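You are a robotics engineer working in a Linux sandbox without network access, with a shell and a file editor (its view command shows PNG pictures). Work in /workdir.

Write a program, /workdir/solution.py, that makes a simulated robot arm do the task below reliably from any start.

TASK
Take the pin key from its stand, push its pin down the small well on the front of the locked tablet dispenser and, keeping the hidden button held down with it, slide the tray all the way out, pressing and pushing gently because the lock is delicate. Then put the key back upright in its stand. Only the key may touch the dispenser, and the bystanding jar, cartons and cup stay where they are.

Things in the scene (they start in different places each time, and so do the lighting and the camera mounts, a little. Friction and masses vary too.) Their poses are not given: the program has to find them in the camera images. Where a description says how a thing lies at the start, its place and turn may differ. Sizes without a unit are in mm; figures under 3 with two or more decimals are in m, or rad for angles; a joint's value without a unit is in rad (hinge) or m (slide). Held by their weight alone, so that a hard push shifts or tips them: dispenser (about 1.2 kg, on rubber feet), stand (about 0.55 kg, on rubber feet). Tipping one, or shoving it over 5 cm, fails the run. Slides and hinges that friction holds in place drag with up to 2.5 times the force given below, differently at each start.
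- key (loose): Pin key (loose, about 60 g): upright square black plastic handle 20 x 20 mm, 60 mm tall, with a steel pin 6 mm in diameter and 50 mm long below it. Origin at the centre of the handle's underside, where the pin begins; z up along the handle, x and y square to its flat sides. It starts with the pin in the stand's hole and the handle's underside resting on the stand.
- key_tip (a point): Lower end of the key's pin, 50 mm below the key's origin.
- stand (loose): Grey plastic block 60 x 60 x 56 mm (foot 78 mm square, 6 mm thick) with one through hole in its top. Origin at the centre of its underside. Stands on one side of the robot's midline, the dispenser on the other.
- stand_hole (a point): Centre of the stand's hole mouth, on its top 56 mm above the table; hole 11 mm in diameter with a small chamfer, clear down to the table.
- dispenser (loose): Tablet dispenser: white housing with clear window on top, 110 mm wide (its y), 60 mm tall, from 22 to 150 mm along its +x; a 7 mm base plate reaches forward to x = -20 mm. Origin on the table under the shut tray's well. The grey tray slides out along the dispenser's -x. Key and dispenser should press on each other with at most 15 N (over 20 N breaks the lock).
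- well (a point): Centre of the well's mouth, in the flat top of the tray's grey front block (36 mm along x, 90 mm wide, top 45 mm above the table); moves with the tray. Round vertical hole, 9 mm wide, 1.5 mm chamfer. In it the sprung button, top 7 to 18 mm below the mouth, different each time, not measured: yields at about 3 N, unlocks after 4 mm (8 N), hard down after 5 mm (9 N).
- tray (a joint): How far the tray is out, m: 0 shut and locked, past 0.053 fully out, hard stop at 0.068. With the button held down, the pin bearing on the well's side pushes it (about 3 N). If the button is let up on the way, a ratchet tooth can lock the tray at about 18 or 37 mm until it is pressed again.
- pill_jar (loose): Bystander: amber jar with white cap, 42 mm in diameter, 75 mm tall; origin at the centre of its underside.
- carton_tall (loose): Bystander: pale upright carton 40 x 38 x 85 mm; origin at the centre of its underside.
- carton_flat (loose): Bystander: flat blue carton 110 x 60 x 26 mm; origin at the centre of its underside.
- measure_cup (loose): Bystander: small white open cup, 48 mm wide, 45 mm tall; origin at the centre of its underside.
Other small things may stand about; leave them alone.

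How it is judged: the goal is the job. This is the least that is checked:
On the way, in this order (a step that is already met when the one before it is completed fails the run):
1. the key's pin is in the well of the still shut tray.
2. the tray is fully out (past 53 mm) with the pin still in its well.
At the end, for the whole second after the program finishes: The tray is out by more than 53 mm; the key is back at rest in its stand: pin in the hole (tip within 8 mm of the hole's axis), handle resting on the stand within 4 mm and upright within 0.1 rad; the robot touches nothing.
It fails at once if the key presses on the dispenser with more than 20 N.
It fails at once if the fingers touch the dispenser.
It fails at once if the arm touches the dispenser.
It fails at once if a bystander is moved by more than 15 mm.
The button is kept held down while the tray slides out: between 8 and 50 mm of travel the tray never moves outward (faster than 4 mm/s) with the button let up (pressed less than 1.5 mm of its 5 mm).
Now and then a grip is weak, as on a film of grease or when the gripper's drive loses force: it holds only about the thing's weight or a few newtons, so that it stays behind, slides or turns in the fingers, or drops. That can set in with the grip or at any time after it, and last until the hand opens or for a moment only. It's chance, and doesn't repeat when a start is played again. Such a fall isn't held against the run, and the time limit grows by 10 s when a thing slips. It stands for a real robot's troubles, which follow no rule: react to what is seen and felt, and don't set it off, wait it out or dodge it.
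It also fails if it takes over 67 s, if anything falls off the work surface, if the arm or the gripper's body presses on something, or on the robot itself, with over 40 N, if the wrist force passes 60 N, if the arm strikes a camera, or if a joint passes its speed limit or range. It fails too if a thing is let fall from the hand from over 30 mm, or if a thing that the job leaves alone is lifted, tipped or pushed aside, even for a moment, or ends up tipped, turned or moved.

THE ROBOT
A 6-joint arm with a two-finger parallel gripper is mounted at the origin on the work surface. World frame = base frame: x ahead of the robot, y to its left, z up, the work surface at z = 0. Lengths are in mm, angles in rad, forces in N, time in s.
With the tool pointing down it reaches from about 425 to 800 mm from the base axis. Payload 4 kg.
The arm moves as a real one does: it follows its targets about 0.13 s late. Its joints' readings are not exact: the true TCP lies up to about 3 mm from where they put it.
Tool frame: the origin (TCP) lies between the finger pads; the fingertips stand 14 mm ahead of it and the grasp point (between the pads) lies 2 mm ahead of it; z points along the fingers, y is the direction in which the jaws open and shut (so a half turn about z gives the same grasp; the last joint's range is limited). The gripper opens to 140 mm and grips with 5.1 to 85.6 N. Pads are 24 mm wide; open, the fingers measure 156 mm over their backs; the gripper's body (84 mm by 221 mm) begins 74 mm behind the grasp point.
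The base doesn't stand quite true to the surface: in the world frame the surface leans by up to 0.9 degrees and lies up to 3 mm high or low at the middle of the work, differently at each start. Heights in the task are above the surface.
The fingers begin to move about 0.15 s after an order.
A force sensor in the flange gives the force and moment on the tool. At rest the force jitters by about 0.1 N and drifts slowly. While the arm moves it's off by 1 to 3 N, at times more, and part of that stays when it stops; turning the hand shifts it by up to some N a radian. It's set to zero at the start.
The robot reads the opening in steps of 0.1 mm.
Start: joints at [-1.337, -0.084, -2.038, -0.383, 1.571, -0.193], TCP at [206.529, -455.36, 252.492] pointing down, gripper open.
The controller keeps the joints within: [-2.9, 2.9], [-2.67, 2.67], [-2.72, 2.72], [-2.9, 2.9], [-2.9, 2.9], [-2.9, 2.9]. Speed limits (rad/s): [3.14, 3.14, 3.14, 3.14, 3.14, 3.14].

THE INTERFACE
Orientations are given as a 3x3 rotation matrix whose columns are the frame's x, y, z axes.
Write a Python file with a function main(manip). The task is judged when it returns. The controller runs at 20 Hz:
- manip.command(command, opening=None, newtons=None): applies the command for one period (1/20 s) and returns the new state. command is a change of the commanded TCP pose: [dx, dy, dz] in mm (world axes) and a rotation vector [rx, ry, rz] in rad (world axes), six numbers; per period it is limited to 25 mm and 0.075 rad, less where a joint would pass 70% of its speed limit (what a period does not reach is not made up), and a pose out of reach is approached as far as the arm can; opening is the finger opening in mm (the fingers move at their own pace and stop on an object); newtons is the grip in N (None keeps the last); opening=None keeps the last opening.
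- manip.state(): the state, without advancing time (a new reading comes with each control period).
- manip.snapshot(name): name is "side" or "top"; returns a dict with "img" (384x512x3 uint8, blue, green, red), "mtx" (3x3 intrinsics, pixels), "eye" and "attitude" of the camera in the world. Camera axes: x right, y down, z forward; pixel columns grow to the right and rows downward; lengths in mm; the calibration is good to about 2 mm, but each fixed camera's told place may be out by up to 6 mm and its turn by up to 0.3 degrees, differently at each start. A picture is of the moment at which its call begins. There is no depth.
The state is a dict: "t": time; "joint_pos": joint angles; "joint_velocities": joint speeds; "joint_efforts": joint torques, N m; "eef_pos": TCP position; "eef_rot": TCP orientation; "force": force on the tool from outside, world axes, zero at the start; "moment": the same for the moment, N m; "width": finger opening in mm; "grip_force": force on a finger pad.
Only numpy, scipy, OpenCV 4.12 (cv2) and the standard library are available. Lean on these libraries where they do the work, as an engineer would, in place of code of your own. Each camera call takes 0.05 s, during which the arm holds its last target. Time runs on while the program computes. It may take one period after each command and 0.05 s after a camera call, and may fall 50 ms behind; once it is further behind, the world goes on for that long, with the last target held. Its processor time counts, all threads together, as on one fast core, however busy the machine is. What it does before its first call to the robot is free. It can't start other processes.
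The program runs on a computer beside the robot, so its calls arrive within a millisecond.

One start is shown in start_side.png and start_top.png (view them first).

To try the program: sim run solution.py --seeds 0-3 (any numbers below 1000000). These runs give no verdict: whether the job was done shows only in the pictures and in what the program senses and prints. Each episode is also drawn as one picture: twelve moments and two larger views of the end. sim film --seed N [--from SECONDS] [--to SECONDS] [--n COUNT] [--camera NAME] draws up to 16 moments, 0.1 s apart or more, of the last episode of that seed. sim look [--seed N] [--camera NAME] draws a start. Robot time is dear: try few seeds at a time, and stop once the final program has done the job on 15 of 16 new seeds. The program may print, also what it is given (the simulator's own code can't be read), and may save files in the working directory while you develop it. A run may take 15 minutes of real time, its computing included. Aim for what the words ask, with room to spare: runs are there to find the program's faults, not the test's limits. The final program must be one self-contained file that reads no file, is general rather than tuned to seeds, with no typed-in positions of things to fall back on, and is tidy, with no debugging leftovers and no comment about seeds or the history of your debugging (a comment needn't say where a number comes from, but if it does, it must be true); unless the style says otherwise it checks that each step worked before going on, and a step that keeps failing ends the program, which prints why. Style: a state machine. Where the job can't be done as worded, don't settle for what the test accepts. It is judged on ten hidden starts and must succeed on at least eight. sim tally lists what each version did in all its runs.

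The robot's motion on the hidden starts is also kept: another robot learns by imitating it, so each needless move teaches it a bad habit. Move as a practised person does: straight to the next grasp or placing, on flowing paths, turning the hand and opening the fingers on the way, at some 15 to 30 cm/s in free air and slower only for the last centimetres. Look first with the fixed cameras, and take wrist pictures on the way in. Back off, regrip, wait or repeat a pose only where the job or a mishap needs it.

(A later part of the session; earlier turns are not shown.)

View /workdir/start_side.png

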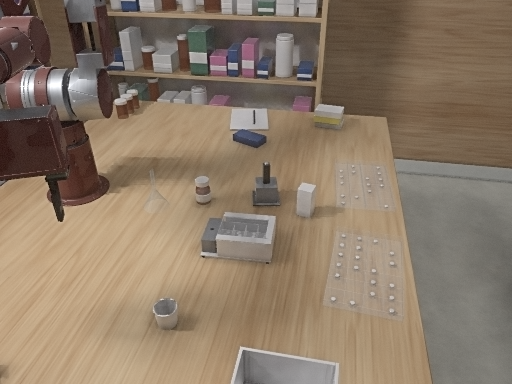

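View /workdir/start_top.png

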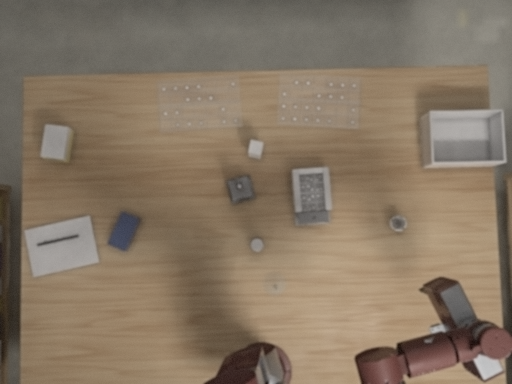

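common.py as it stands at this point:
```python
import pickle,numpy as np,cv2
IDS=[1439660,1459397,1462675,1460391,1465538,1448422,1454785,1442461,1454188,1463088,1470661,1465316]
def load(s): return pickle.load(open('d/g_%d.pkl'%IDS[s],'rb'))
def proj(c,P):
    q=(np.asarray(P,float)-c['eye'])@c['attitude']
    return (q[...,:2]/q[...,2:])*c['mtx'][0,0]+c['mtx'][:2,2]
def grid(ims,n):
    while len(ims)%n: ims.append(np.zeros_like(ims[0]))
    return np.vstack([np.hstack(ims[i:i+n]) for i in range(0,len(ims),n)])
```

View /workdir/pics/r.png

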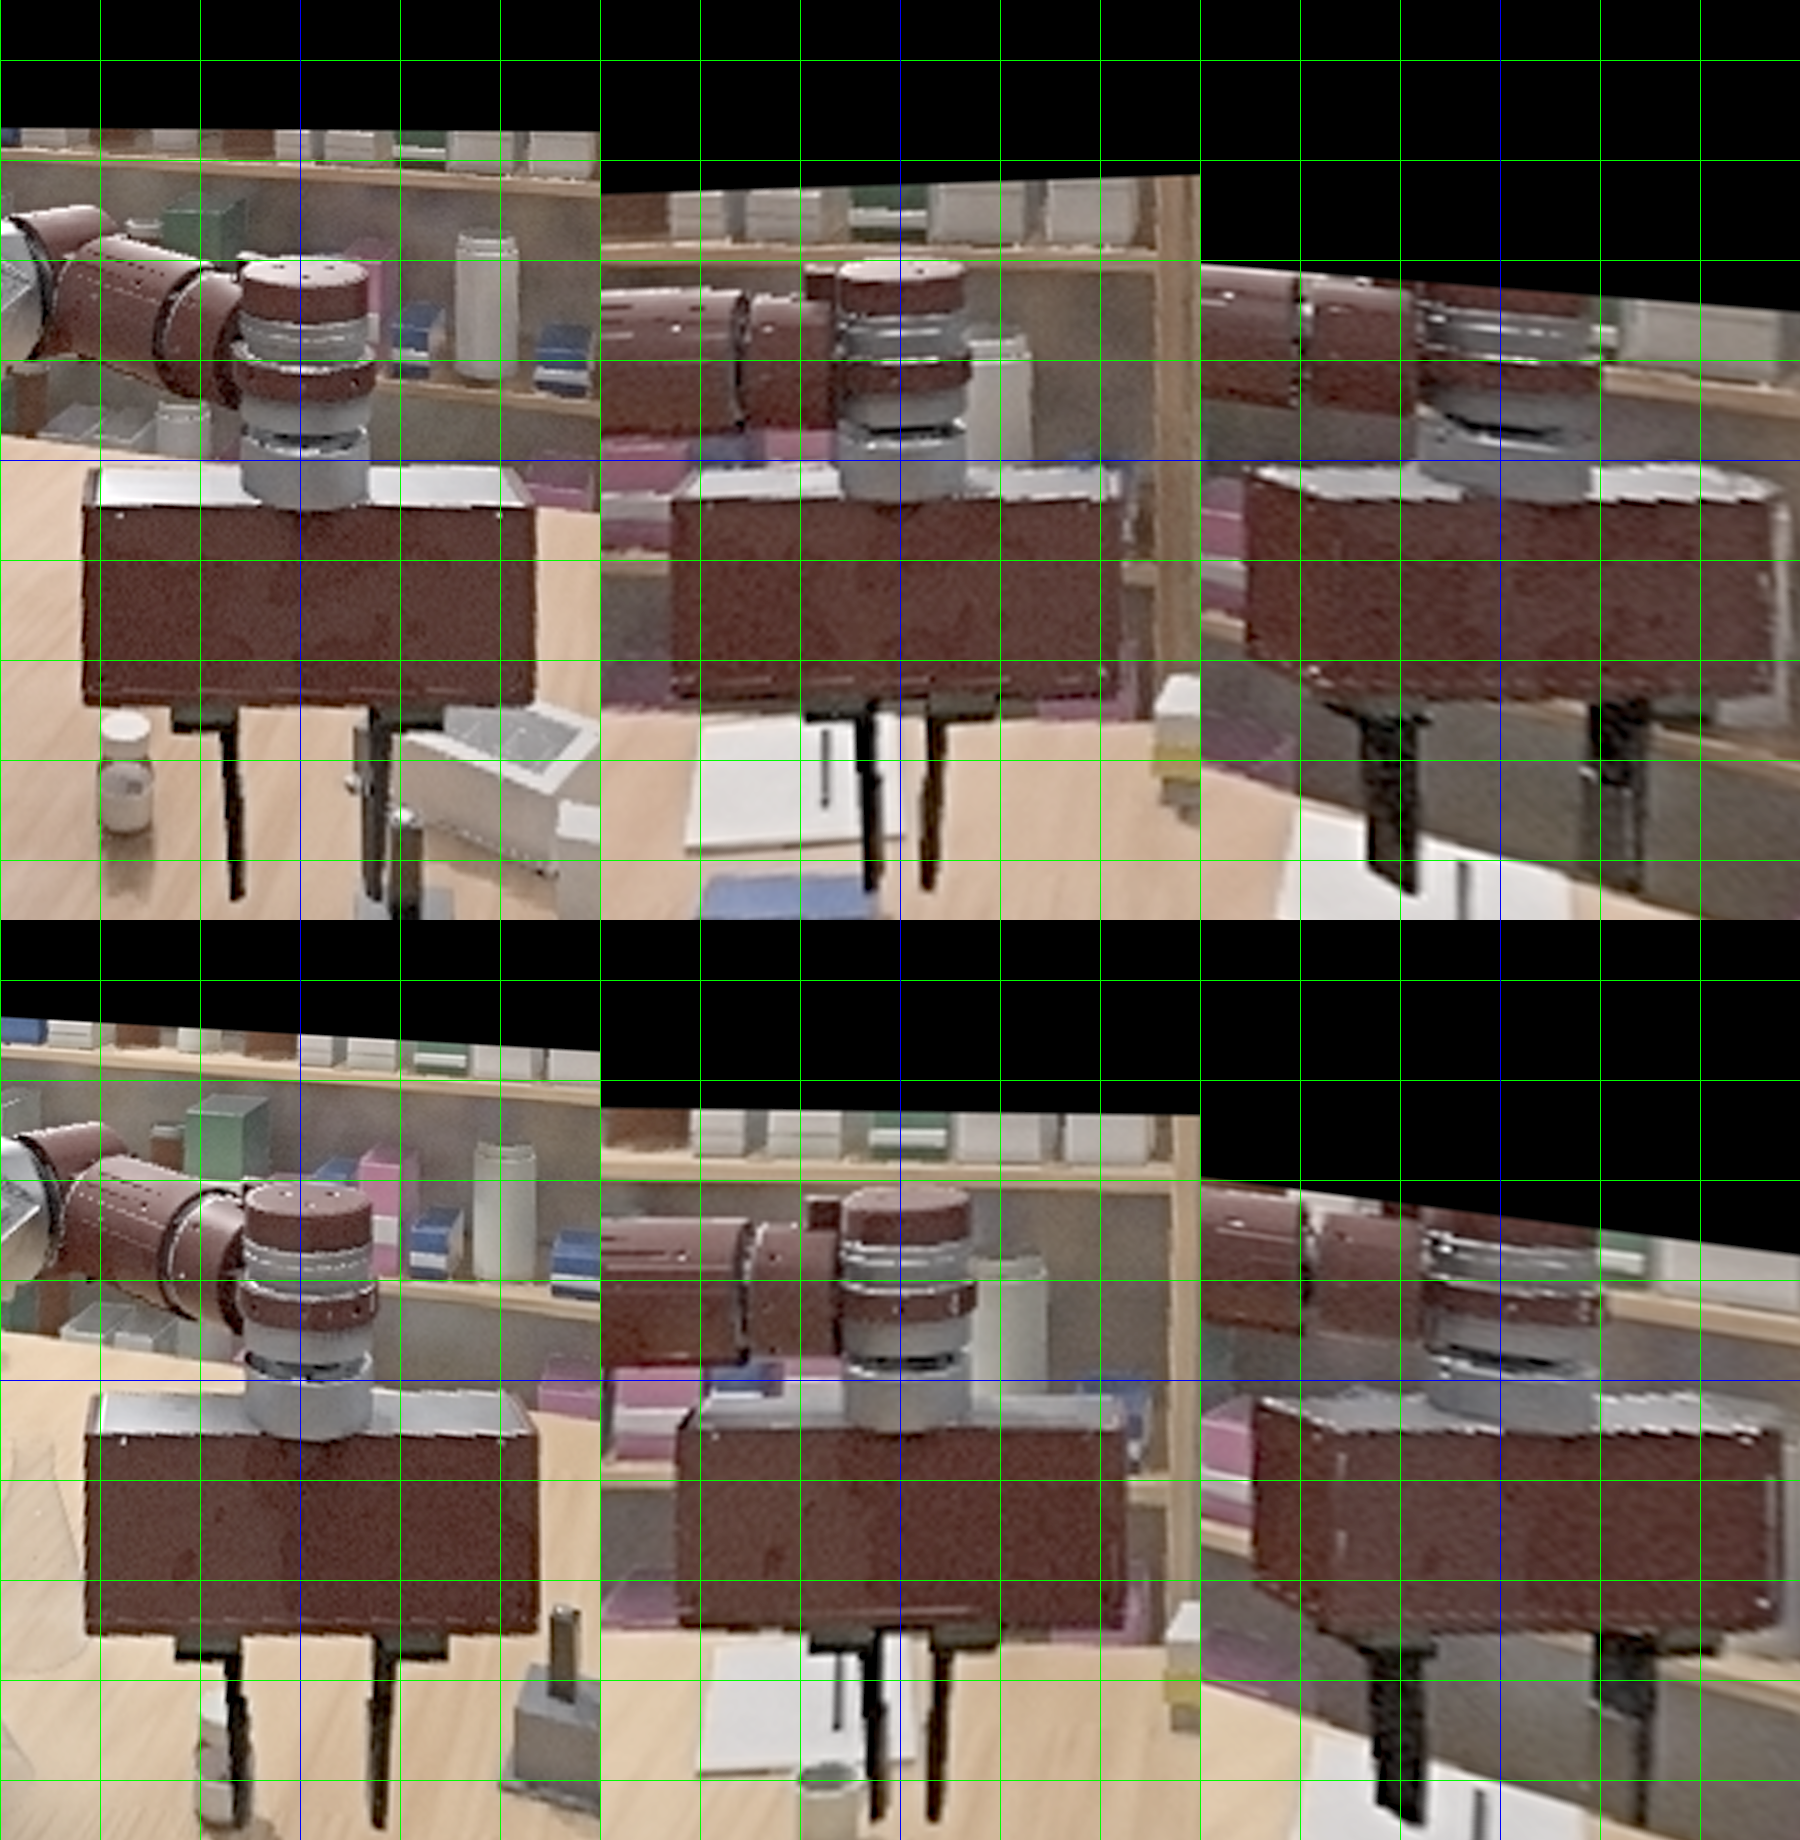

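```bash
cd /workdir; cat > vision.py <<'E'
import cv2
import numpy as np
from scipy.spatial.transform import Rotation

cv2.setNumThreads(1)

# ---------------------------------------------------------------- geometry

UP = np.array([0.0, 0.0, 1.0])
PIN_LENGTH = 50.0
HANDLE_HEIGHT = 60.0
HANDLE_WIDTH = 20.0
STAND_HEIGHT = 56.0
WELL_HEIGHT = 45.0
WORK_MIDDLE = np.array([600.0, 0.0])


def rotation(vector):
    return cv2.Rodrigues(np.asarray(vector, float))[0]


def rotation_vector(matrix):
    return Rotation.from_matrix(matrix).as_rotvec()


def wrap(angle, period=2 * np.pi):
    return (angle + period / 2) % period - period / 2


def box_edges(low, high):
    """The twelve edges of an axis-aligned box."""
    edges = []
    for axis in range(3):
        for a in (low, high):
            for b in (low, high):
                start = np.empty(3)
                start[axis] = low[axis]
                start[(axis + 1) % 3] = a[(axis + 1) % 3]
                start[(axis + 2) % 3] = b[(axis + 2) % 3]
                end = start.copy()
                end[axis] = high[axis]
                edges.append((start, end))
    return edges


def path_edges(*corners):
    return list(zip(corners[:-1], corners[1:]))


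class Shape:
    """Sample points along a body's edges, and the boxes that can hide them."""

    def __init__(self, boxes, edges, spacing=3.0, margin=3.0):
        self.boxes = np.array(boxes, float).reshape(-1, 2, 3)
        points, tangents, labels = [], [], []
        for label, (start, end) in enumerate(np.array(edges, float)):
            length = np.linalg.norm(end - start)
            if length < 2 * margin + spacing:
                steps = [length / 2]
            else:
                steps = np.linspace(margin, length - margin, int(length / spacing))
            for step in steps:
                tangents.append((end - start) / length)
                points.append(start + step * tangents[-1])
                labels.append(label)
        self.points, self.tangents, self.labels = map(np.array, (points, tangents, labels))


def dispenser_shape():
    housing = ((22, -55, 2), (150, 55, 60))
    block = ((-18, -45, 9), (18, 45, 45))
    plate = ((-20, -55, 2), (22, 55, 7))
    rim = path_edges((22, 35, 60), (22, 55, 60), (150, 55, 60), (150, -55, 60), (22, -55, 60),
                     (22, -35, 60), (134, -35, 60), (134, 35, 60), (22, 35, 60))
    posts = [((x, y, 9), (x, y, 60)) for x in (22, 150) for y in (-55, 55)]
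    front = path_edges((18, 45, 45), (-18, 45, 45), (-18, -45, 45), (18, -45, 45))
    front += [((-18, y, 9), (-18, y, 45)) for y in (-45, 45)]
    return Shape([housing, block, plate], rim + posts + front)


def stand_shape():
    block = ((-30, -30, 6), (30, 30, STAND_HEIGHT))
    foot = ((-39, -39, 0), (39, 39, 6))
    sole = path_edges((39, 39, 3), (-39, 39, 3), (-39, -39, 3), (39, -39, 3), (39, 39, 3))
    return Shape([block, foot], [e for e in box_edges(*block) if e[1][2] > 6] + box_edges(*foot))


def key_shape():
    handle = ((-10, -10, 0), (10, 10, HANDLE_HEIGHT))
    return Shape([handle], [e for e in box_edges(*handle) if e[0][2] == 0], spacing=2.0, margin=2.0)


def hand_shape():
    body = ((-26, -110.5, -188), (26, 110.5, -88))
    wrist = ((-33, -33, -294), (33, 33, -188))
    return Shape([body, wrist], box_edges(*body), spacing=4.0, margin=6.0)


def wrist_cap_shape():
    angles = np.linspace(0, 2 * np.pi, 49)
    return Shape([], path_edges(*[(31.5 * np.cos(a), 31.5 * np.sin(a), -295) for a in angles]))
E
cat > c.py <<'E'
from common import *
def rectify(c,z,xs,ys):
    X,Y=np.meshgrid(xs,ys,indexing='ij'); q=proj(c,np.dstack([X,Y,0*X+z])).astype(np.float32)
    return cv2.remap(c['img'],q[...,0],q[...,1],cv2.INTER_LINEAR).astype(np.float32)
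ims=[]
for s in range(12):
    im=rectify(load(s)['top'][0],50,np.arange(340,900,3.),np.arange(-560,560,3.))
    wood=np.median(im.reshape(-1,3),0); L=np.log((im+3)/(wood+3))
    ch=L[...,0]-L[...,2]; lum=L[...,1]
    ims.append(np.hstack([np.clip(ch*200+30,0,255),np.clip(lum*150+128,0,255)]).astype(np.uint8))
    print(wood,np.percentile(ch,[50,90,95,99,99.9]).round(2))
cv2.imwrite('pics/c.png',grid(ims,2))
E
python3 c.py
```

View /workdir/pics/c.png

```text
[113. 137. 165.] [-0.02  0.13  0.31  0.43  0.78]
[110. 139. 164.] [-0.02  0.13  0.31  0.4   0.86]
[ 91. 115. 139.] [-0.02  0.14  0.34  0.43  0.96]
[108. 133. 157.] [-0.02  0.11  0.3   0.4   0.86]
[102. 126. 152.] [-0.02  0.15  0.32  0.4   0.89]
[ 98. 120. 138.] [-0.02  0.12  0.26  0.39  0.72]
[ 96. 118. 141.] [-0.02  0.12  0.26  0.33  0.62]
[109. 135. 163.] [-0.    0.15  0.35  0.43  0.93]
[ 95. 118. 142.] [-0.01  0.11  0.28  0.36  0.57]
[105. 130. 160.] [-0.02  0.14  0.31  0.42  0.8 ]
[ 93. 116. 140.] [-0.02  0.14  0.29  0.38  0.86]
[106. 134. 165.] [-0.01  0.14  0.32  0.4   0.92]
```

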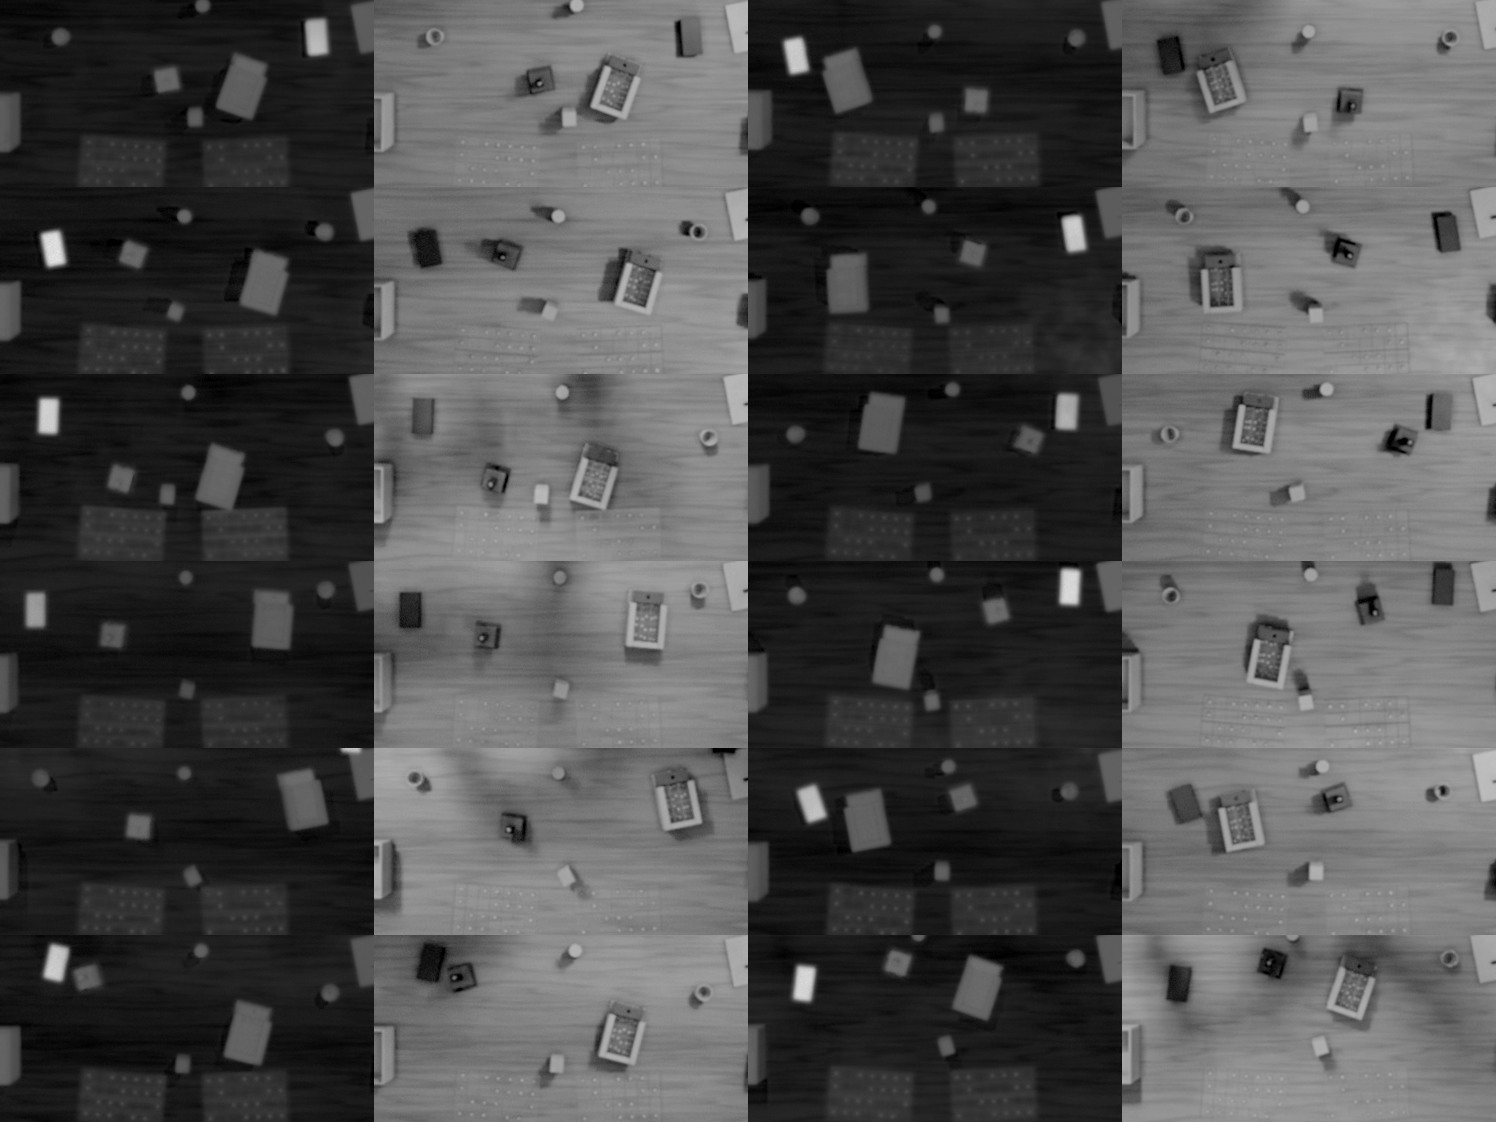

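```bash
cd /workdir; cat >> vision.py <<'E'


DISPENSER, STAND, KEY = dispenser_shape(), stand_shape(), key_shape()
HAND, WRIST_CAP = hand_shape(), wrist_cap_shape()


# ---------------------------------------------------------------- perception

class TaskError(Exception):
    """A step failed for good; the message says why."""


def project(points, camera):
    attitude, eye, matrix = camera
    local = (points - eye) @ attitude
    return local[..., :2] / local[..., 2:] * np.diag(matrix)[:2] + matrix[:2, 2]


def sample(image, pixels):
    pixels = pixels.astype(np.float32)
    return cv2.remap(image, pixels[..., 0], pixels[..., 1], cv2.INTER_LINEAR,
                     borderMode=cv2.BORDER_REPLICATE)


def hidden(points, eye, boxes, pose):
    """Which world points the boxes of a body at `pose` hide from the eye."""
    attitude, origin = pose
    start = (points - origin) @ attitude
    ray = (eye - origin) @ attitude - start + 1e-9
    mask = np.zeros(len(points), bool)
    for low, high in boxes:
        a, b = (low + 0.2 - start) / ray, (high - 0.2 - start) / ray
        mask |= np.maximum(np.minimum(a, b).max(1), 0) < np.maximum(a, b).min(1)
    return mask


class TableMap:
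    """The top picture as a map of greyness and brightness against the bare table."""

    CELL = 3.0
    CORNER = np.array([300.0, -600.0])
    CELLS = (200, 400)

    def __init__(self, image, camera, height):
        cells = np.moveaxis(np.indices(self.CELLS), 0, -1)
        points = np.dstack([self.CORNER + self.CELL * cells, np.full(self.CELLS, height)])
        colour = sample(image, project(points, camera)) + 3
        ratio = np.log(colour / np.median(colour[::3, ::3], axis=(0, 1))).astype(np.float32)
        blueness = ratio[..., 0] - ratio[..., 2]
        self.greyness = np.clip(blueness / 0.3, 0, 1) - np.clip((blueness - 0.5) / 0.1, 0, 1)
        self.brightness = ratio[..., 1]

    def find(self, patches, radius, yaws):
        """Best match (x, y, yaw, score) of a pattern of (x0, x1, half width, brightness) patches."""
        reach = int(radius / self.CELL)
        u, v = self.CELL * (np.indices((2 * reach + 1,) * 2) - reach)
        middle = (min(p[0] for p in patches) + max(p[1] for p in patches)) / 2
        best = (0, 0, 0, -1)
        for yaw in yaws:
            c, s = np.cos(yaw), np.sin(yaw)
            x, y = c * u + s * v + middle, c * v - s * u
            grey, bright = np.zeros((2,) + u.shape, np.float32)
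            for x0, x1, half_width, brightness in patches:
                inside = (x >= x0) & (x <= x1) & (abs(y) <= half_width)
                grey[inside], bright[inside] = 1, brightness
            score = (cv2.matchTemplate(self.greyness, grey, cv2.TM_CCOEFF_NORMED)
                     + cv2.matchTemplate(self.brightness, bright, cv2.TM_CCOEFF_NORMED)) / 2
            _, peak, _, (column, row) = cv2.minMaxLoc(score)
            if peak > best[3]:
                centre = self.CORNER + self.CELL * (np.array([row, column]) + reach)
                best = (*(centre - middle * np.array([c, s])), yaw, peak)
        return best


DISPENSER_PATTERN = [(22, 150, 55, 0.25), (22, 134, 35, -0.2), (-18, 22, 47, -0.4)]
STAND_PATTERN = [(-36, 36, 36, -0.6)]


class Scene:
    """One Gaussian estimate of the things, the table's lean and the camera and arm errors.

    Every picture refines it by fitting the known shapes to the edges in the image.
    Seeing the hand ties the cameras to the arm's own coordinates.
    """

    SPREADS = {
        "top": [3, 3, 3, 0.003, 0.003, 0.003],        # camera's shift and turn
        "side": [3, 3, 3, 0.003, 0.003, 0.003],
        "table": [2, 0.008, 0.008],                   # height and slopes
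        "arm": [1, 1, 1, 0.002, 0.002, 0.002],        # true hand against its reading
        "dispenser": [15, 15, 0.15],                  # x, y, yaw
        "stand": [15, 15, 0.15],
        "seat": [1.2, 1.2, 0.15],                     # key against its stand: x, y, yaw
        "grip": [5, 5, 0.05],                         # key in the hand: tool x, tool z, pitch
    }

    def __init__(self):
        ends = np.cumsum([len(s) for s in self.SPREADS.values()])
        self.index = {name: np.arange(end - len(spread), end)
                      for (name, spread), end in zip(self.SPREADS.items(), ends)}
        self.x = np.zeros(ends[-1])
        self.cov = np.diag(np.concatenate(list(self.SPREADS.values())) ** 2)

    def __getitem__(self, name):
        return self.x[self.index[name]]

    def reset(self, name, value, spread=None):
        i = self.index[name]
        self.x[i] = value
        self.cov[i, :] = self.cov[:, i] = 0
        self.cov[i, i] = np.square(self.SPREADS[name] if spread is None else spread)

    def loosen(self, name, spread):
        i = self.index[name]
        self.cov[i, i] += np.square(spread)

    def camera(self, shot):
        error = self[shot["name"]]
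        return rotation(error[3:]) @ shot["attitude"], shot["eye"] + error[:3], shot["mtx"]

    def on_table(self, x, y, yaw):
        height, slope_x, slope_y = self["table"]
        z = height + np.dot((slope_x, slope_y), (x, y) - WORK_MIDDLE)
        return rotation((slope_y, -slope_x, 0)) @ rotation(yaw * UP), np.array([x, y, z])

    def dispenser(self, _=None):
        return self.on_table(*self["dispenser"])

    def stand(self, _=None):
        return self.on_table(*self["stand"])

    def seated_key(self, _=None):
        attitude, origin = self.stand()
        x, y, yaw = self["seat"]
        return attitude @ rotation(yaw * UP), origin + attitude @ (x, y, STAND_HEIGHT)

    def hand(self, state):
        error = self["arm"]
        return rotation(error[3:]) @ state["eef_rot"], state["eef_pos"] + error[:3]

    def held_key(self, state):
        attitude, origin = self.hand(state)
        x, z, pitch = self["grip"]
        turned = attitude @ rotation((0, pitch, 0)) @ np.diag([1.0, -1.0, -1.0])
        return turned, origin + attitude @ (x, 0, z)

    def slopes(self, function, names):
        """Jacobian of function() with respect to the named parts of the estimate."""
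        base = function()
        jacobian = np.zeros((len(base), len(self.x)))
        for i in np.concatenate([self.index[name] for name in names]):
            self.x[i] += 1e-5
            jacobian[:, i] = (function() - base) / 1e-5
            self.x[i] -= 1e-5
        return base, jacobian

    def fit(self, sightings, rounds=3):
        """Refine the estimate; returns the share of each sighting's edge points that agree."""
        prior, information = self.x.copy(), np.linalg.inv(self.cov)
        for i in range(rounds):
            matrix, vector = information.copy(), information @ (prior - self.x)
            for sighting in sightings:
                jacobian, offset, weight = sighting.measure(self, first=i == 0)
                matrix += jacobian.T * weight @ jacobian
                vector += jacobian.T * weight @ offset
            self.x += np.linalg.solve(matrix, vector)
        self.cov = np.linalg.inv(matrix)
        return [sighting.agreement for sighting in sightings]


class Sighting:
    """One shape in one picture: measures how far its edges lie from the estimate."""

    STEP = 0.5            # px between samples across an edge
    NEAR = 2.0            # px searched once the shape is roughly in place
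    MIN_CONTRAST = 5.0    # grey levels per px
    POINT_NOISE = 0.35    # px
    EDGE_NOISE = 0.15     # px, shared by the points of one edge

    def __init__(self, shot, shape, pose, depends, search=4, covers=(), keep=None):
        self.shot, self.shape, self.pose = shot, shape, pose
        self.depends = [shot["name"], *depends]
        self.search, self.covers, self.keep = search, covers, keep
        self.agreement = 0.0

    def pixels(self, scene, points):
        attitude, origin = self.pose(self.shot["state"])
        return project(points @ attitude.T + origin, scene.camera(self.shot))

    def choose_points(self, scene):
        """Keep the edge points that are in view and not crowded by a parallel edge."""
        shape, state = self.shape, self.shot["state"]
        attitude, origin = self.pose(state)
        world = shape.points @ attitude.T + origin
        eye = scene.camera(self.shot)[1]
        seen = np.ones(len(world), bool)
        for cover, pose in [(shape, self.pose), *self.covers]:
            seen &= ~hidden(world, eye, cover.boxes, pose(state))
        if self.keep is not None:
            seen &= self.keep(world)
        points, labels = shape.points[seen], shape.labels[seen]
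        pixels = self.pixels(scene, points)
        along = self.pixels(scene, points + shape.tangents[seen]) - pixels
        density = np.linalg.norm(along, axis=1)
        along /= density[:, None]
        normals = along[:, ::-1] * (1, -1)
        across_gap = normals @ pixels.T - np.sum(normals * pixels, 1)[:, None]
        along_gap = along @ pixels.T - np.sum(along * pixels, 1)[:, None]
        crowded = (abs(across_gap) > 0.4) & (abs(across_gap) < self.shot["blur"]) & (abs(along_gap) < 1)
        good = ~crowded.any(1) & (density > 0.08)
        self.points, self.labels, self.normals = points[good], labels[good], normals[good]

    def contrast(self, pixels, reach):
        """Colour gradient across each edge point, at offsets out to +-reach px."""
        offsets = np.arange(-reach - self.STEP, reach + 1.5 * self.STEP, self.STEP)
        colours = sample(self.shot["img"], pixels[:, None] + offsets[:, None] * self.normals[:, None])
        change = colours[:, 2:] - colours[:, :-2]
        tint = change[..., 0] - change[..., 2]
        return offsets[1:-1], np.sqrt(np.mean(change ** 2, 2) + tint ** 2) / (2 * self.STEP)

    def best_shift(self, pixels):
        """The shift of the whole outline that lays it on the most contrast."""
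        offsets, contrast = self.contrast(pixels, 1.5 * self.search)
        steps = np.arange(-self.search, self.search + 0.1, self.STEP)
        shifts = np.dstack(np.meshgrid(steps, steps)).reshape(-1, 2)
        columns = np.rint((shifts @ self.normals.T - offsets[0]) / self.STEP).astype(int)
        score = np.sqrt(contrast)[np.arange(len(pixels)), columns].sum(1)
        return shifts[np.argmax(score)]

    def measure(self, scene, first):
        if first:
            self.choose_points(scene)
        if len(self.points) < 6:
            return np.zeros((0, len(scene.x))), np.zeros(0), np.zeros(0)
        pixels = self.pixels(scene, self.points)
        shift = self.best_shift(pixels) if first else np.zeros(2)
        offsets, contrast = self.contrast(pixels + shift, self.NEAR)
        inner = contrast[:, 1:-1]
        peaks = inner * (inner >= contrast[:, :-2]) * (inner > contrast[:, 2:])
        column = np.argmax(peaks * np.exp(-(offsets[1:-1] / self.NEAR) ** 2), axis=1)
        rows = np.arange(len(pixels))
        before, peak, after = (contrast[rows, column + i] for i in range(3))
        found = peaks[rows, column] > self.MIN_CONTRAST
        offset = offsets[column + 1] + self.STEP * 0.5 * (after - before) / np.maximum(
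            2 * peak - before - after, 1e-6)
        offset = np.where(found, offset, 0)
        self.agreement = float(np.mean(found & (abs(offset) < 0.8)))
        weight = found * np.minimum(peak / 15, 1) / (1 + (offset / (1.5 if first else 0.5)) ** 2)
        per_edge = np.bincount(self.labels, weight)[self.labels]
        weight /= self.POINT_NOISE ** 2 + per_edge * self.EDGE_NOISE ** 2
        self.offset, self.found, self.px = offset, found, pixels
        _, jacobian = scene.slopes(
            lambda: np.sum(self.pixels(scene, self.points) * self.normals, 1), self.depends)
        return jacobian, offset + self.normals @ shift, weight


def prepare(shot, name, state):
    """A snapshot made ready for fitting; `blur` is how close two edges may lie, in px."""
    image = cv2.GaussianBlur(shot["img"].astype(np.float32), (0, 0), 0.6)
    return dict(shot, img=image, name=name, state=state, blur=3.0 if name == "top" else 2.2)


def survey(scene, top, side):
    """Find the dispenser, the stand and the key in the first two pictures."""
    table = TableMap(top["img"], scene.camera(top), 50.0)
    dispenser = table.find(DISPENSER_PATTERN, 105, np.arange(-1.2, 1.21, 0.1))
    stand = table.find(STAND_PATTERN, 54, np.arange(-0.75, 0.76, 0.1))
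    if min(dispenser[3], stand[3]) < 0.4:
        raise TaskError("the dispenser or the stand is not in the top picture")
    scene.reset("dispenser", dispenser[:3])
    scene.reset("stand", stand[:3])
    key = (KEY, scene.seated_key)
    things = [(DISPENSER, scene.dispenser, ["table", "dispenser"]),
              (STAND, scene.stand, ["table", "stand"])]
    sightings = [Sighting(shot, *thing, search=6, covers=[key]) for shot in (top, side) for thing in things]
    scene.fit(sightings, 4)
    k = Sighting(side, *key, ["table", "stand", "seat"], search=1.5)
    scene.fit([k])
    return dispenser, stand, sightings + [k]
E
cat > t1.py <<'E'
from common import *
from vision import *
import time,collections
np.set_printoptions(precision=3,suppress=True,linewidth=170)
def overlay(raw,sgs,r,K=480):
    c=np.concatenate([s.px for s in sgs]); c=np.rint((c.max(0)+c.min(0))/2); k=K/(2*r)
    im=cv2.getRectSubPix(raw,(2*r,2*r),tuple(c-.5)); im=np.clip(255*(im/255)**0.7,0,255).astype(np.uint8)
    im=cv2.resize(im,(K,K),interpolation=cv2.INTER_CUBIC)
    for s in sgs:
      for p,n,o,f in zip(s.px,s.normals,s.offset,s.found):
        a=(p-c+r+.5)*k-.5; cv2.circle(im,tuple(np.rint(a).astype(int)),1,(0,255,0) if f else (255,0,0),-1)
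        if f: cv2.line(im,tuple(np.rint(a).astype(int)),tuple(np.rint(a+n*o*k).astype(int)),(0,0,255))
    return im
if __name__=='__main__':
  ims=[]
  for s in range(12):
    d=load(s); sc=Scene(); t=time.process_time()
    a,b,sg=survey(sc,prepare(d['top'][0],'top',d['s']),prepare(d['side'][0],'side',d['s']))
    print(s,'%.2f'%(time.process_time()-t),np.array(a),sc['dispenser'],np.array(b),sc['stand'],sc['seat'],np.array([x.agreement for x in sg]).round(2))
    if s<4: ims+=[overlay(d['top'][0]['img'],sg[:1],38),overlay(d['top'][0]['img'],sg[1:2],22),overlay(d['side'][0]['img'],sg[2:3],48),overlay(d['side'][0]['img'],sg[3:],32)]
  cv2.imwrite('pics/o.png',grid(ims,4))
E
OMP_NUM_THREADS=1 OPENBLAS_NUM_THREADS=1 python3 t1.py
```

View /workdir/pics/o.png

```text
0 0.13 [533.948 190.504  -0.3     0.716] [530.964 186.892  -0.332] [579.    -63.      0.15    0.757] [579.506 -63.703   0.169] [ 0.696  0.882 -0.028] [0.91 0.72 0.95 0.96 0.96]
1 0.12 [ 515.948 -289.504    0.3      0.787] [ 518.679 -296.07     0.313] [642.    120.     -0.05    0.805] [649.946 117.582  -0.064] [-0.216  0.996  0.027] [0.79 0.89 0.91 0.67 1.  ]
2 0.12 [563.948 256.504  -0.3     0.7  ] [556.491 256.574  -0.286] [ 540.    -162.      -0.35     0.741] [ 540.945 -161.432   -0.347] [-0.942  1.549  0.025] [0.94 0.78 0.98 0.95 0.83]
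3 0.12 [ 564.    -264.       0.       0.757] [ 562.053 -263.499    0.053] [534.    111.     -0.25    0.752] [540.149 116.938  -0.27 ] [-1.221  0.77   0.034] [0.82 0.96 0.94 0.93 0.89]
4 0.12 [584.948 124.504  -0.3     0.8  ] [583.593 123.331  -0.289] [ 651.    -195.      -0.25     0.725] [ 659.295 -198.765   -0.247] [-0.214  0.974  0.05 ] [0.91 0.92 0.93 0.85 0.94]
5 0.12 [ 420.33  -155.411   -0.1      0.764] [ 419.975 -152.918   -0.143] [537.    279.     -0.35    0.752] [538.058 281.596  -0.34 ] [0.243 0.62  0.257] [0.79 0.62 0.95 0.82 0.7 ]
6 0.13 [447.33  264.589  -0.1     0.779] [448.968 265.802  -0.089] [591.    -36.     -0.15    0.785] [602.045 -53.312   0.045] [-1.185 -0.158 -0.133] [0.93 0.   0.98 0.12 0.07]
7 0.13 [ 562.316 -103.888   -0.2      0.745] [ 559.956 -104.372   -0.188] [486.    180.      0.25    0.796] [486.479 186.308   0.263] [ 0.14   0.959 -0.075] [0.91 0.94 0.98 0.94 0.91]
8 0.13 [427.316 337.888   0.2     0.783] [423.459 335.665   0.196] [ 573.    -141.      -0.05     0.716] [ 574.264 -144.02    -0.108] [0.713 0.97  0.015] [0.82 0.86 0.98 0.97 0.75]
9 0.12 [ 490.316 -220.112    0.2      0.731] [ 481.893 -219.413    0.193] [648.    384.     -0.55    0.724] [655.94  435.833  -0.562] [ 0.028  0.021 -0.001] [0.83 0.   0.91 0.09 0.18]
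10 0.12 [568.316 199.112  -0.2     0.729] [566.285 204.765  -0.251] [ 465.    -297.       0.25     0.759] [ 465.137 -300.977    0.269] [0.554 1.152 0.092] [0.89 0.86 0.97 0.87 1.  ]
11 0.12 [431.948 151.504  -0.3     0.798] [433.761 154.34   -0.326] [ 423.    -111.      -0.25     0.887] [ 423.038 -110.139   -0.307] [-0.144  0.588  0.189] [0.94 0.76 0.98 0.66 0.69]
```

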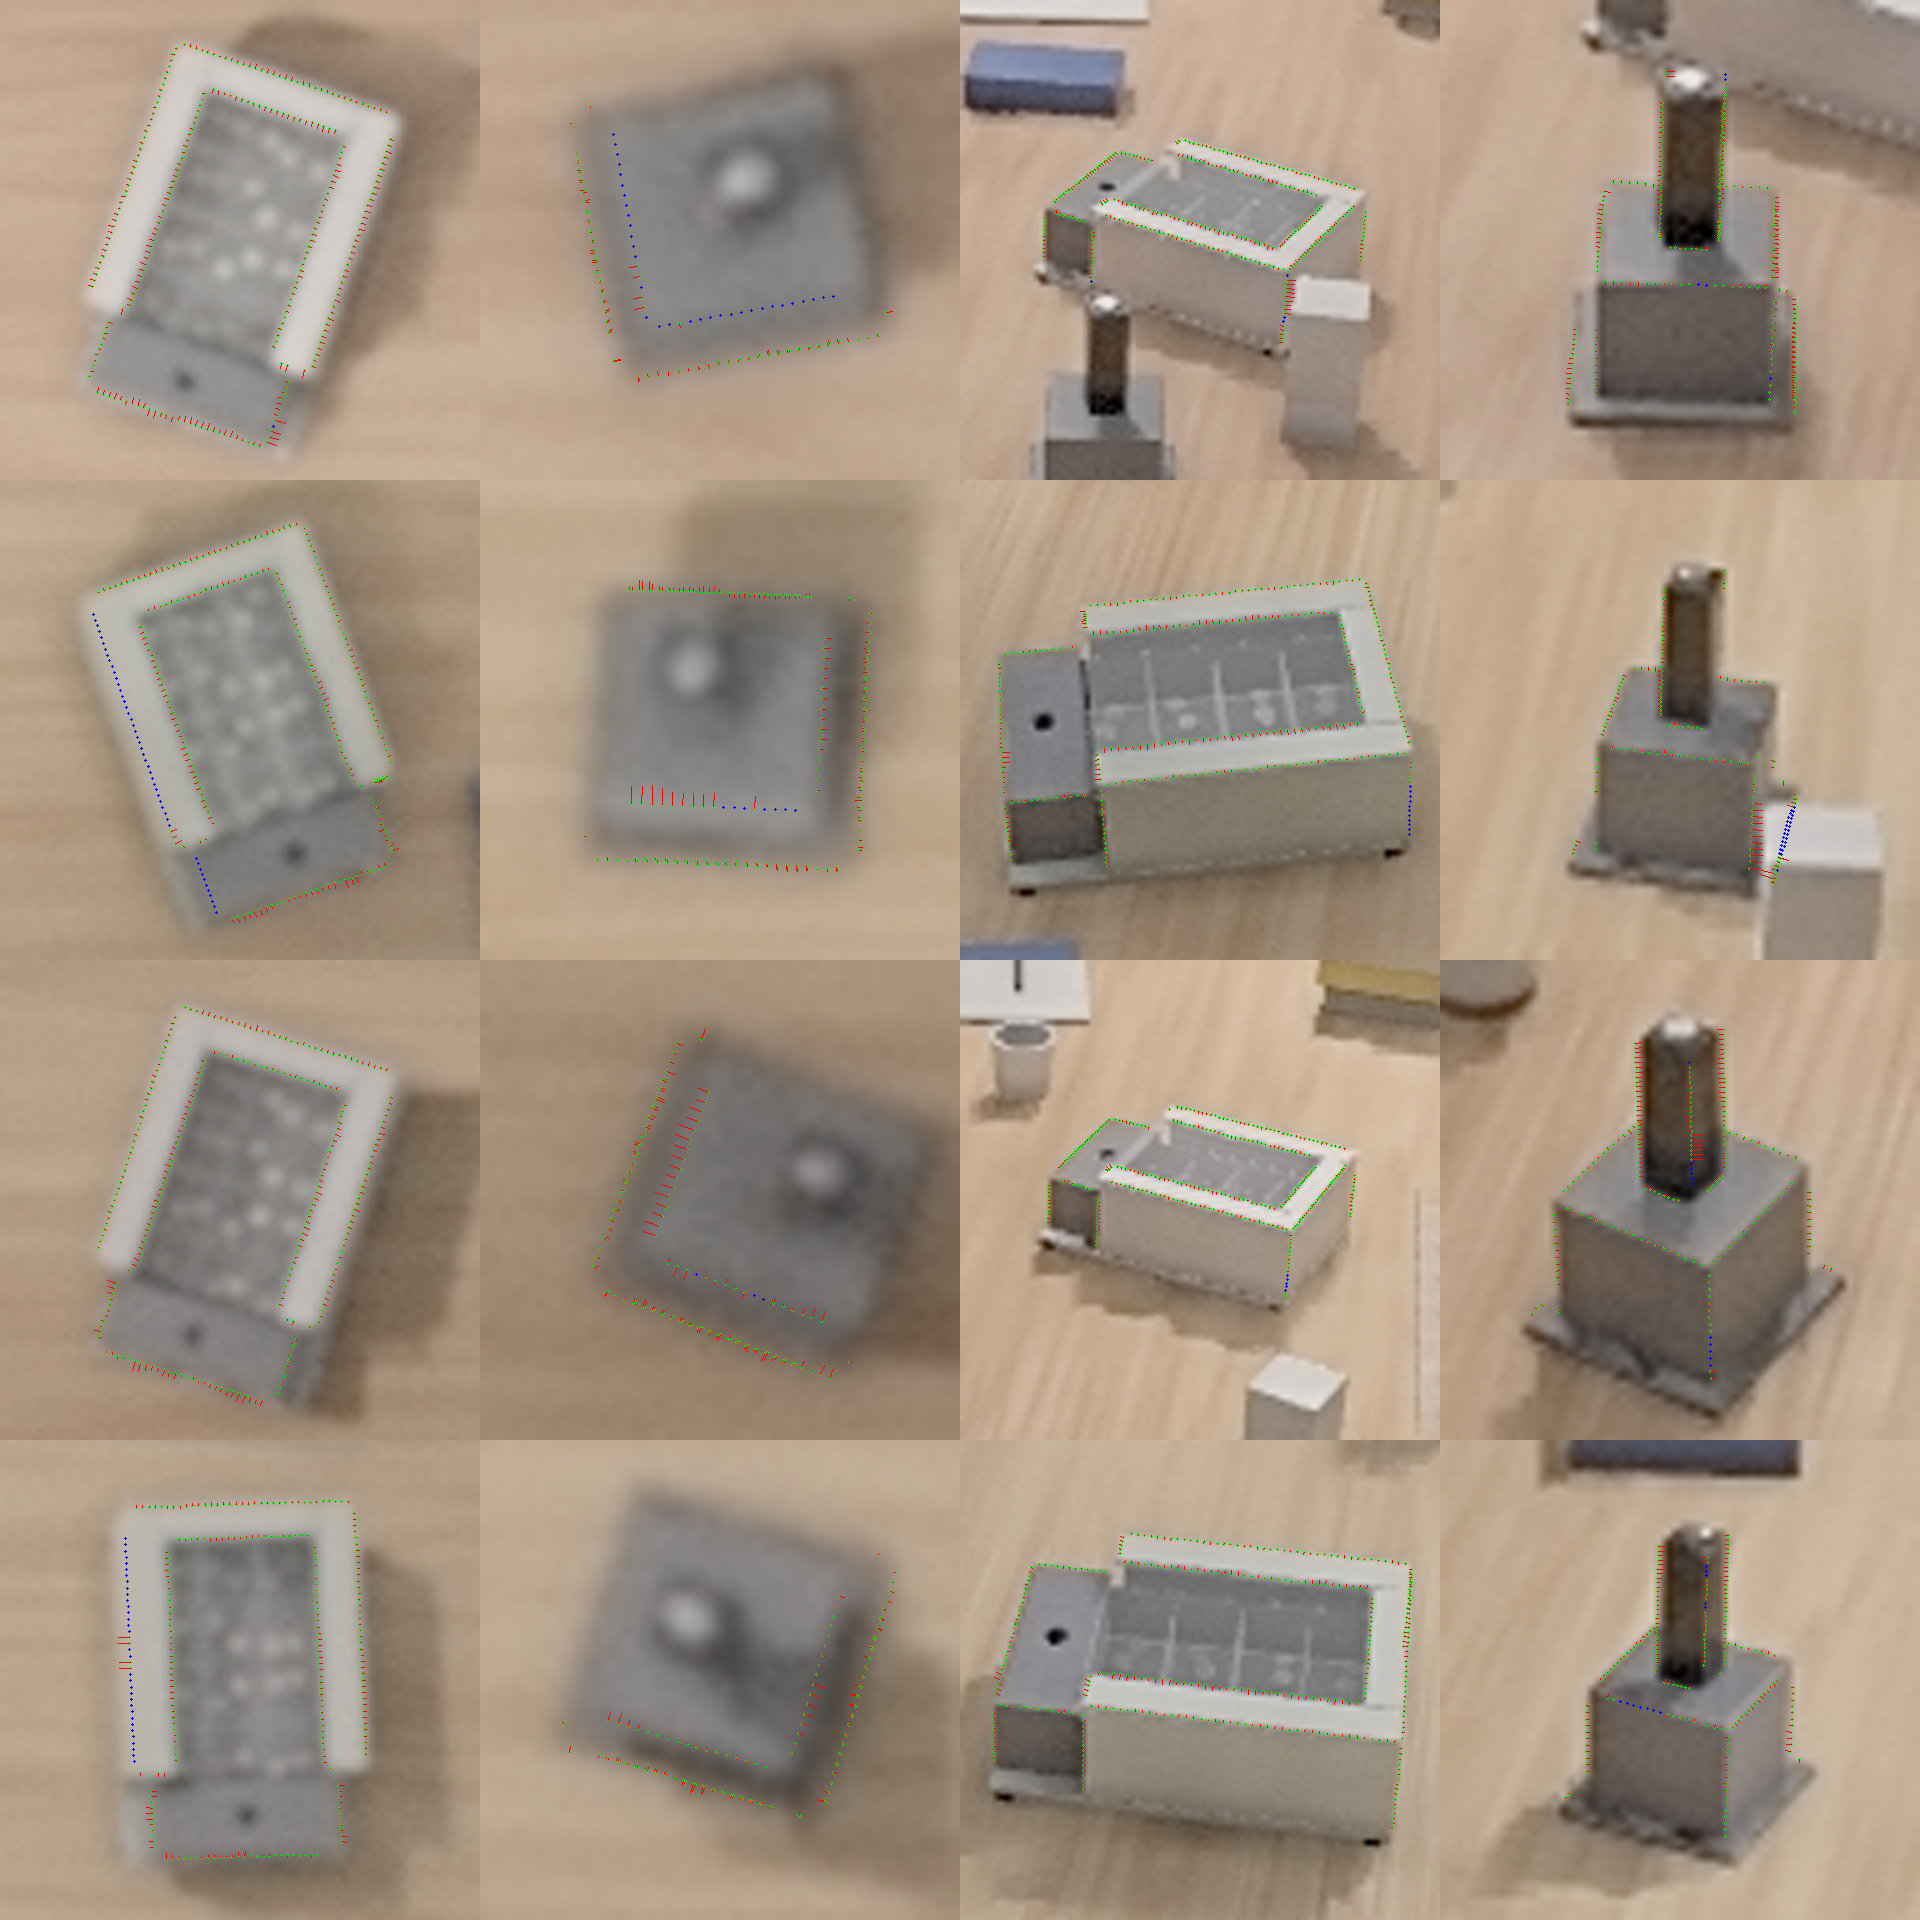

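```bash
cd /workdir; python3 - <<'E'
s=open('vision.py').read()
s=s.replace('''            score = (cv2.matchTemplate(self.greyness, grey, cv2.TM_CCOEFF_NORMED)
                     + cv2.matchTemplate(self.brightness, bright, cv2.TM_CCOEFF_NORMED)) / 2
''','''            misfit = cv2.matchTemplate(self.greyness, grey, cv2.TM_SQDIFF) / grey.sum()
            score = (1 - misfit + cv2.matchTemplate(self.brightness, bright, cv2.TM_CCOEFF_NORMED)) / 2
''')
s=s.replace("np.clip((blueness - 0.5) / 0.1, 0, 1)","np.clip((blueness - 0.52) / 0.1, 0, 1)")
s=s.replace('''    image = cv2.GaussianBlur(shot["img"].astype(np.float32), (0, 0), 0.6)
''','''    image = cv2.GaussianBlur(GAIN*(shot["img"].astype(np.float32)/128)**GAMMA, (0, 0), 0.6)
''').replace('def prepare','GAMMA=1;GAIN=128\ndef prepare')
s=s.replace('TableMap(top["img"]','TableMap(top["img"]**(1/GAMMA)*128/GAIN**(1/GAMMA)')
open('vision.py','w').write(s)
E
cat > t2.py <<'E'
from t1 import *
import vision
for g in (1,2.2):
  vision.GAMMA=g; vision.GAIN=128/g**.5
  acc=collections.defaultdict(list)
  for s in range(12):
    d=load(s); sc=Scene()
    a,b,sg=survey(sc,prepare(d['top'][0],'top',d['s']),prepare(d['side'][0],'side',d['s']))
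    print(s,np.array(a)[3].round(2),sc['dispenser'],np.array(b)[3].round(2),sc['stand'],sc['seat'],np.array([x.agreement for x in sg]).round(2))
    for i,x in enumerate(sg):
      for l in np.unique(x.labels):
        m=(x.labels==l)&x.found
        if m.sum()>3: acc[i,l].append(np.median(x.offset[m]))
  for i in range(5):
    print(i,' | '.join('%d:%.2f~%.2f(%d)'%(l,np.median(v),np.std(v),len(v)) for (j,l),v in sorted(acc.items()) if j==i))
E
export OMP_NUM_THREADS=1 OPENBLAS_NUM_THREADS=1; python3 t2.py
```

```text
0 0.71 [530.964 186.892  -0.332] 0.75 [579.506 -63.703   0.169] [ 0.696  0.882 -0.028] [0.91 0.72 0.95 0.96 0.96]
1 0.78 [ 518.679 -296.07     0.313] 0.8 [649.946 117.582  -0.064] [-0.216  0.996  0.027] [0.79 0.89 0.91 0.67 1.  ]
2 0.69 [556.491 256.574  -0.286] 0.74 [ 540.945 -161.432   -0.347] [-0.942  1.549  0.025] [0.94 0.78 0.98 0.95 0.83]
3 0.75 [ 562.053 -263.499    0.053] 0.75 [540.149 116.938  -0.27 ] [-1.221  0.77   0.034] [0.82 0.96 0.94 0.93 0.89]
4 0.79 [583.593 123.331  -0.289] 0.72 [ 659.295 -198.765   -0.247] [-0.214  0.974  0.05 ] [0.91 0.92 0.93 0.85 0.94]
5 0.76 [ 419.975 -152.918   -0.143] 0.74 [538.058 281.596  -0.34 ] [0.243 0.62  0.257] [0.79 0.62 0.95 0.82 0.7 ]
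6 0.77 [449.106 265.882  -0.088] 0.76 [ 565.259 -222.034   -0.116] [-0.201  1.017  0.022] [0.92 0.95 0.98 0.86 0.72]
7 0.73 [ 559.956 -104.372   -0.188] 0.79 [486.479 186.308   0.263] [ 0.14   0.959 -0.075] [0.91 0.94 0.98 0.94 0.91]
8 0.77 [423.459 335.665   0.196] 0.71 [ 574.264 -144.02    -0.108] [0.713 0.97  0.015] [0.82 0.86 0.98 0.97 0.75]
9 0.72 [ 485.696 -217.535    0.197] 0.7 [485.207  84.193   0.335] [ 0.367 -0.546  0.014] [0.82 0.99 0.89 0.98 0.9 ]
10 0.72 [566.285 204.765  -0.251] 0.75 [ 465.137 -300.977    0.269] [0.554 1.152 0.092] [0.89 0.86 0.97 0.87 1.  ]
11 0.79 [433.761 154.34   -0.326] 0.88 [ 423.038 -110.139   -0.307] [-0.144  0.588  0.189] [0.94 0.76 0.98 0.66 0.69]
0 1:0.22~0.57(11) | 2:0.26~0.10(12) | 3:0.36~0.12(12) | 5:-0.26~0.08(12) | 6:0.13~0.18(12) | 7:-0.47~0.13(12) | 8:-0.18~0.00(1) | 9:-0.01~0.00(1) | 12:-0.14~0.28(11) | 13:0.10~0.42(12) | 14:-0.37~0.63(10) | 16:0.63~0.00(1)
1 0:-0.30~0.20(7) | 1:0.50~0.32(7) | 2:-0.09~0.51(8) | 3:-0.17~0.29(3) | 8:0.19~0.14(5) | 9:0.02~0.16(6) | 10:-0.23~0.12(7) | 11:0.01~0.15(7) | 12:-0.03~0.08(9) | 13:-0.07~0.00(1) | 14:0.06~0.09(9) | 15:-0.12~0.08(2)
2 0:0.41~0.14(5) | 1:-0.06~0.09(12) | 2:-0.04~0.08(12) | 3:-0.05~0.11(12) | 4:0.61~0.12(6) | 5:-0.35~0.19(12) | 6:-0.04~0.08(12) | 7:-0.16~0.20(12) | 8:-0.09~0.18(12) | 10:-0.00~0.40(12) | 11:0.10~0.33(9) | 12:-0.03~0.11(12) | 13:0.05~0.29(12) | 14:0.15~0.12(12) | 15:-0.26~0.14(12)
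3 0:0.05~0.10(12) | 1:0.03~0.07(12) | 2:0.03~0.17(12) | 3:-0.02~0.37(10) | 4:-0.06~0.23(12) | 5:-0.22~0.00(1) | 6:-0.03~0.43(11) | 7:0.27~0.32(9) | 12:0.02~0.11(2) | 13:0.28~0.14(3) | 14:-0.07~0.27(8) | 15:0.03~0.24(5)
4 0:0.09~0.13(12) | 2:-0.10~0.11(2) | 3:0.16~0.06(3) | 4:-0.20~0.29(12) | 5:0.02~0.04(2) | 6:0.17~0.68(7) | 7:0.09~0.14(10)
0 0.71 [532.41  186.917  -0.334] 0.75 [580.429 -63.672   0.166] [ 0.91   0.564 -0.055] [0.9  0.75 0.96 0.87 0.96]
1 0.78 [ 518.27  -296.184    0.316] 0.8 [649.392 116.215  -0.069] [-0.322  0.658  0.   ] [0.72 0.84 0.91 0.73 1.  ]
2 0.69 [557.536 256.659  -0.286] 0.74 [ 541.32  -160.945   -0.355] [-0.071  1.051  0.105] [0.85 0.72 1.   0.93 0.75]
3 0.75 [ 561.756 -263.268    0.054] 0.75 [539.784 115.802  -0.266] [-0.833  0.005  0.079] [0.75 0.87 0.93 0.9  0.71]
4 0.78 [584.557 123.495  -0.286] 0.72 [ 659.846 -197.904   -0.251] [-0.001  0.691  0.062] [0.83 0.88 0.93 0.83 0.83]
5 0.76 [ 420.419 -152.764   -0.146] 0.75 [538.767 281.353  -0.351] [-0.392 -0.099  0.081] [0.88 0.62 0.93 0.76 0.68]
6 0.77 [449.163 265.443  -0.091] 0.76 [ 565.107 -222.267   -0.123] [0.249 0.308 0.007] [0.91 0.85 0.99 0.78 0.72]
7 0.73 [ 559.961 -104.49    -0.189] 0.79 [486.282 185.652   0.27 ] [-0.101  0.785 -0.075] [0.91 0.87 0.97 0.93 0.86]
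8 0.77 [423.983 335.223   0.197] 0.71 [ 574.385 -143.596   -0.111] [ 0.688  0.685 -0.018] [0.81 0.89 1.   0.96 0.75]
9 0.72 [ 485.525 -217.605    0.196] 0.7 [485.176  82.937   0.336] [ 0.084 -0.901  0.021] [0.75 0.82 0.88 0.96 0.84]
10 0.72 [566.773 203.519  -0.251] 0.75 [ 465.781 -301.946    0.268] [0.625 1.093 0.079] [0.84 0.75 0.99 0.86 1.  ]
11 0.79 [434.271 154.354  -0.326] 0.88 [ 422.665 -108.949   -0.296] [0.463 0.513 0.24 ] [0.91 0.77 1.   0.65 0.63]
0 1:0.01~0.59(12) | 2:0.03~0.09(12) | 3:0.10~0.12(12) | 5:-0.53~0.14(12) | 6:-0.01~0.16(12) | 7:-0.62~0.16(12) | 8:-0.08~0.00(1) | 9:-0.07~0.00(1) | 12:-0.29~0.32(11) | 13:0.19~0.56(12) | 14:-0.69~0.48(9) | 16:0.97~0.00(1)
1 0:0.21~0.42(7) | 1:0.09~0.30(5) | 2:-0.03~0.68(8) | 3:-0.57~0.64(3) | 8:-0.12~0.21(5) | 9:-0.37~0.21(6) | 10:-0.03~0.10(7) | 11:0.12~0.14(7) | 12:0.09~0.10(9) | 13:-0.19~0.00(1) | 14:0.18~0.14(9) | 15:-0.33~0.21(2)
2 0:0.23~0.14(5) | 1:-0.16~0.13(12) | 2:-0.10~0.09(12) | 3:-0.10~0.13(12) | 4:0.56~0.13(6) | 5:-0.41~0.22(12) | 6:-0.06~0.08(12) | 7:-0.27~0.21(12) | 8:-0.19~0.17(12) | 10:0.00~0.38(12) | 11:0.08~0.20(9) | 12:-0.02~0.15(12) | 13:0.01~0.29(12) | 14:0.17~0.13(12) | 15:-0.15~0.14(12)
3 0:0.05~0.12(12) | 1:0.05~0.06(12) | 2:0.07~0.15(12) | 3:-0.08~0.37(10) | 4:-0.02~0.19(12) | 5:-0.07~0.00(1) | 6:-0.08~0.56(6) | 7:0.10~0.29(9) | 12:0.05~0.11(2) | 13:0.17~0.16(3) | 14:-0.02~0.31(8) | 15:-0.12~0.25(5)
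4 0:0.05~0.05(11) | 2:0.11~0.16(2) | 3:-0.09~0.13(3) | 4:-0.05~0.26(12) | 5:-0.03~0.02(2) | 6:-0.04~0.19(4) | 7:0.06~0.05(10)
```

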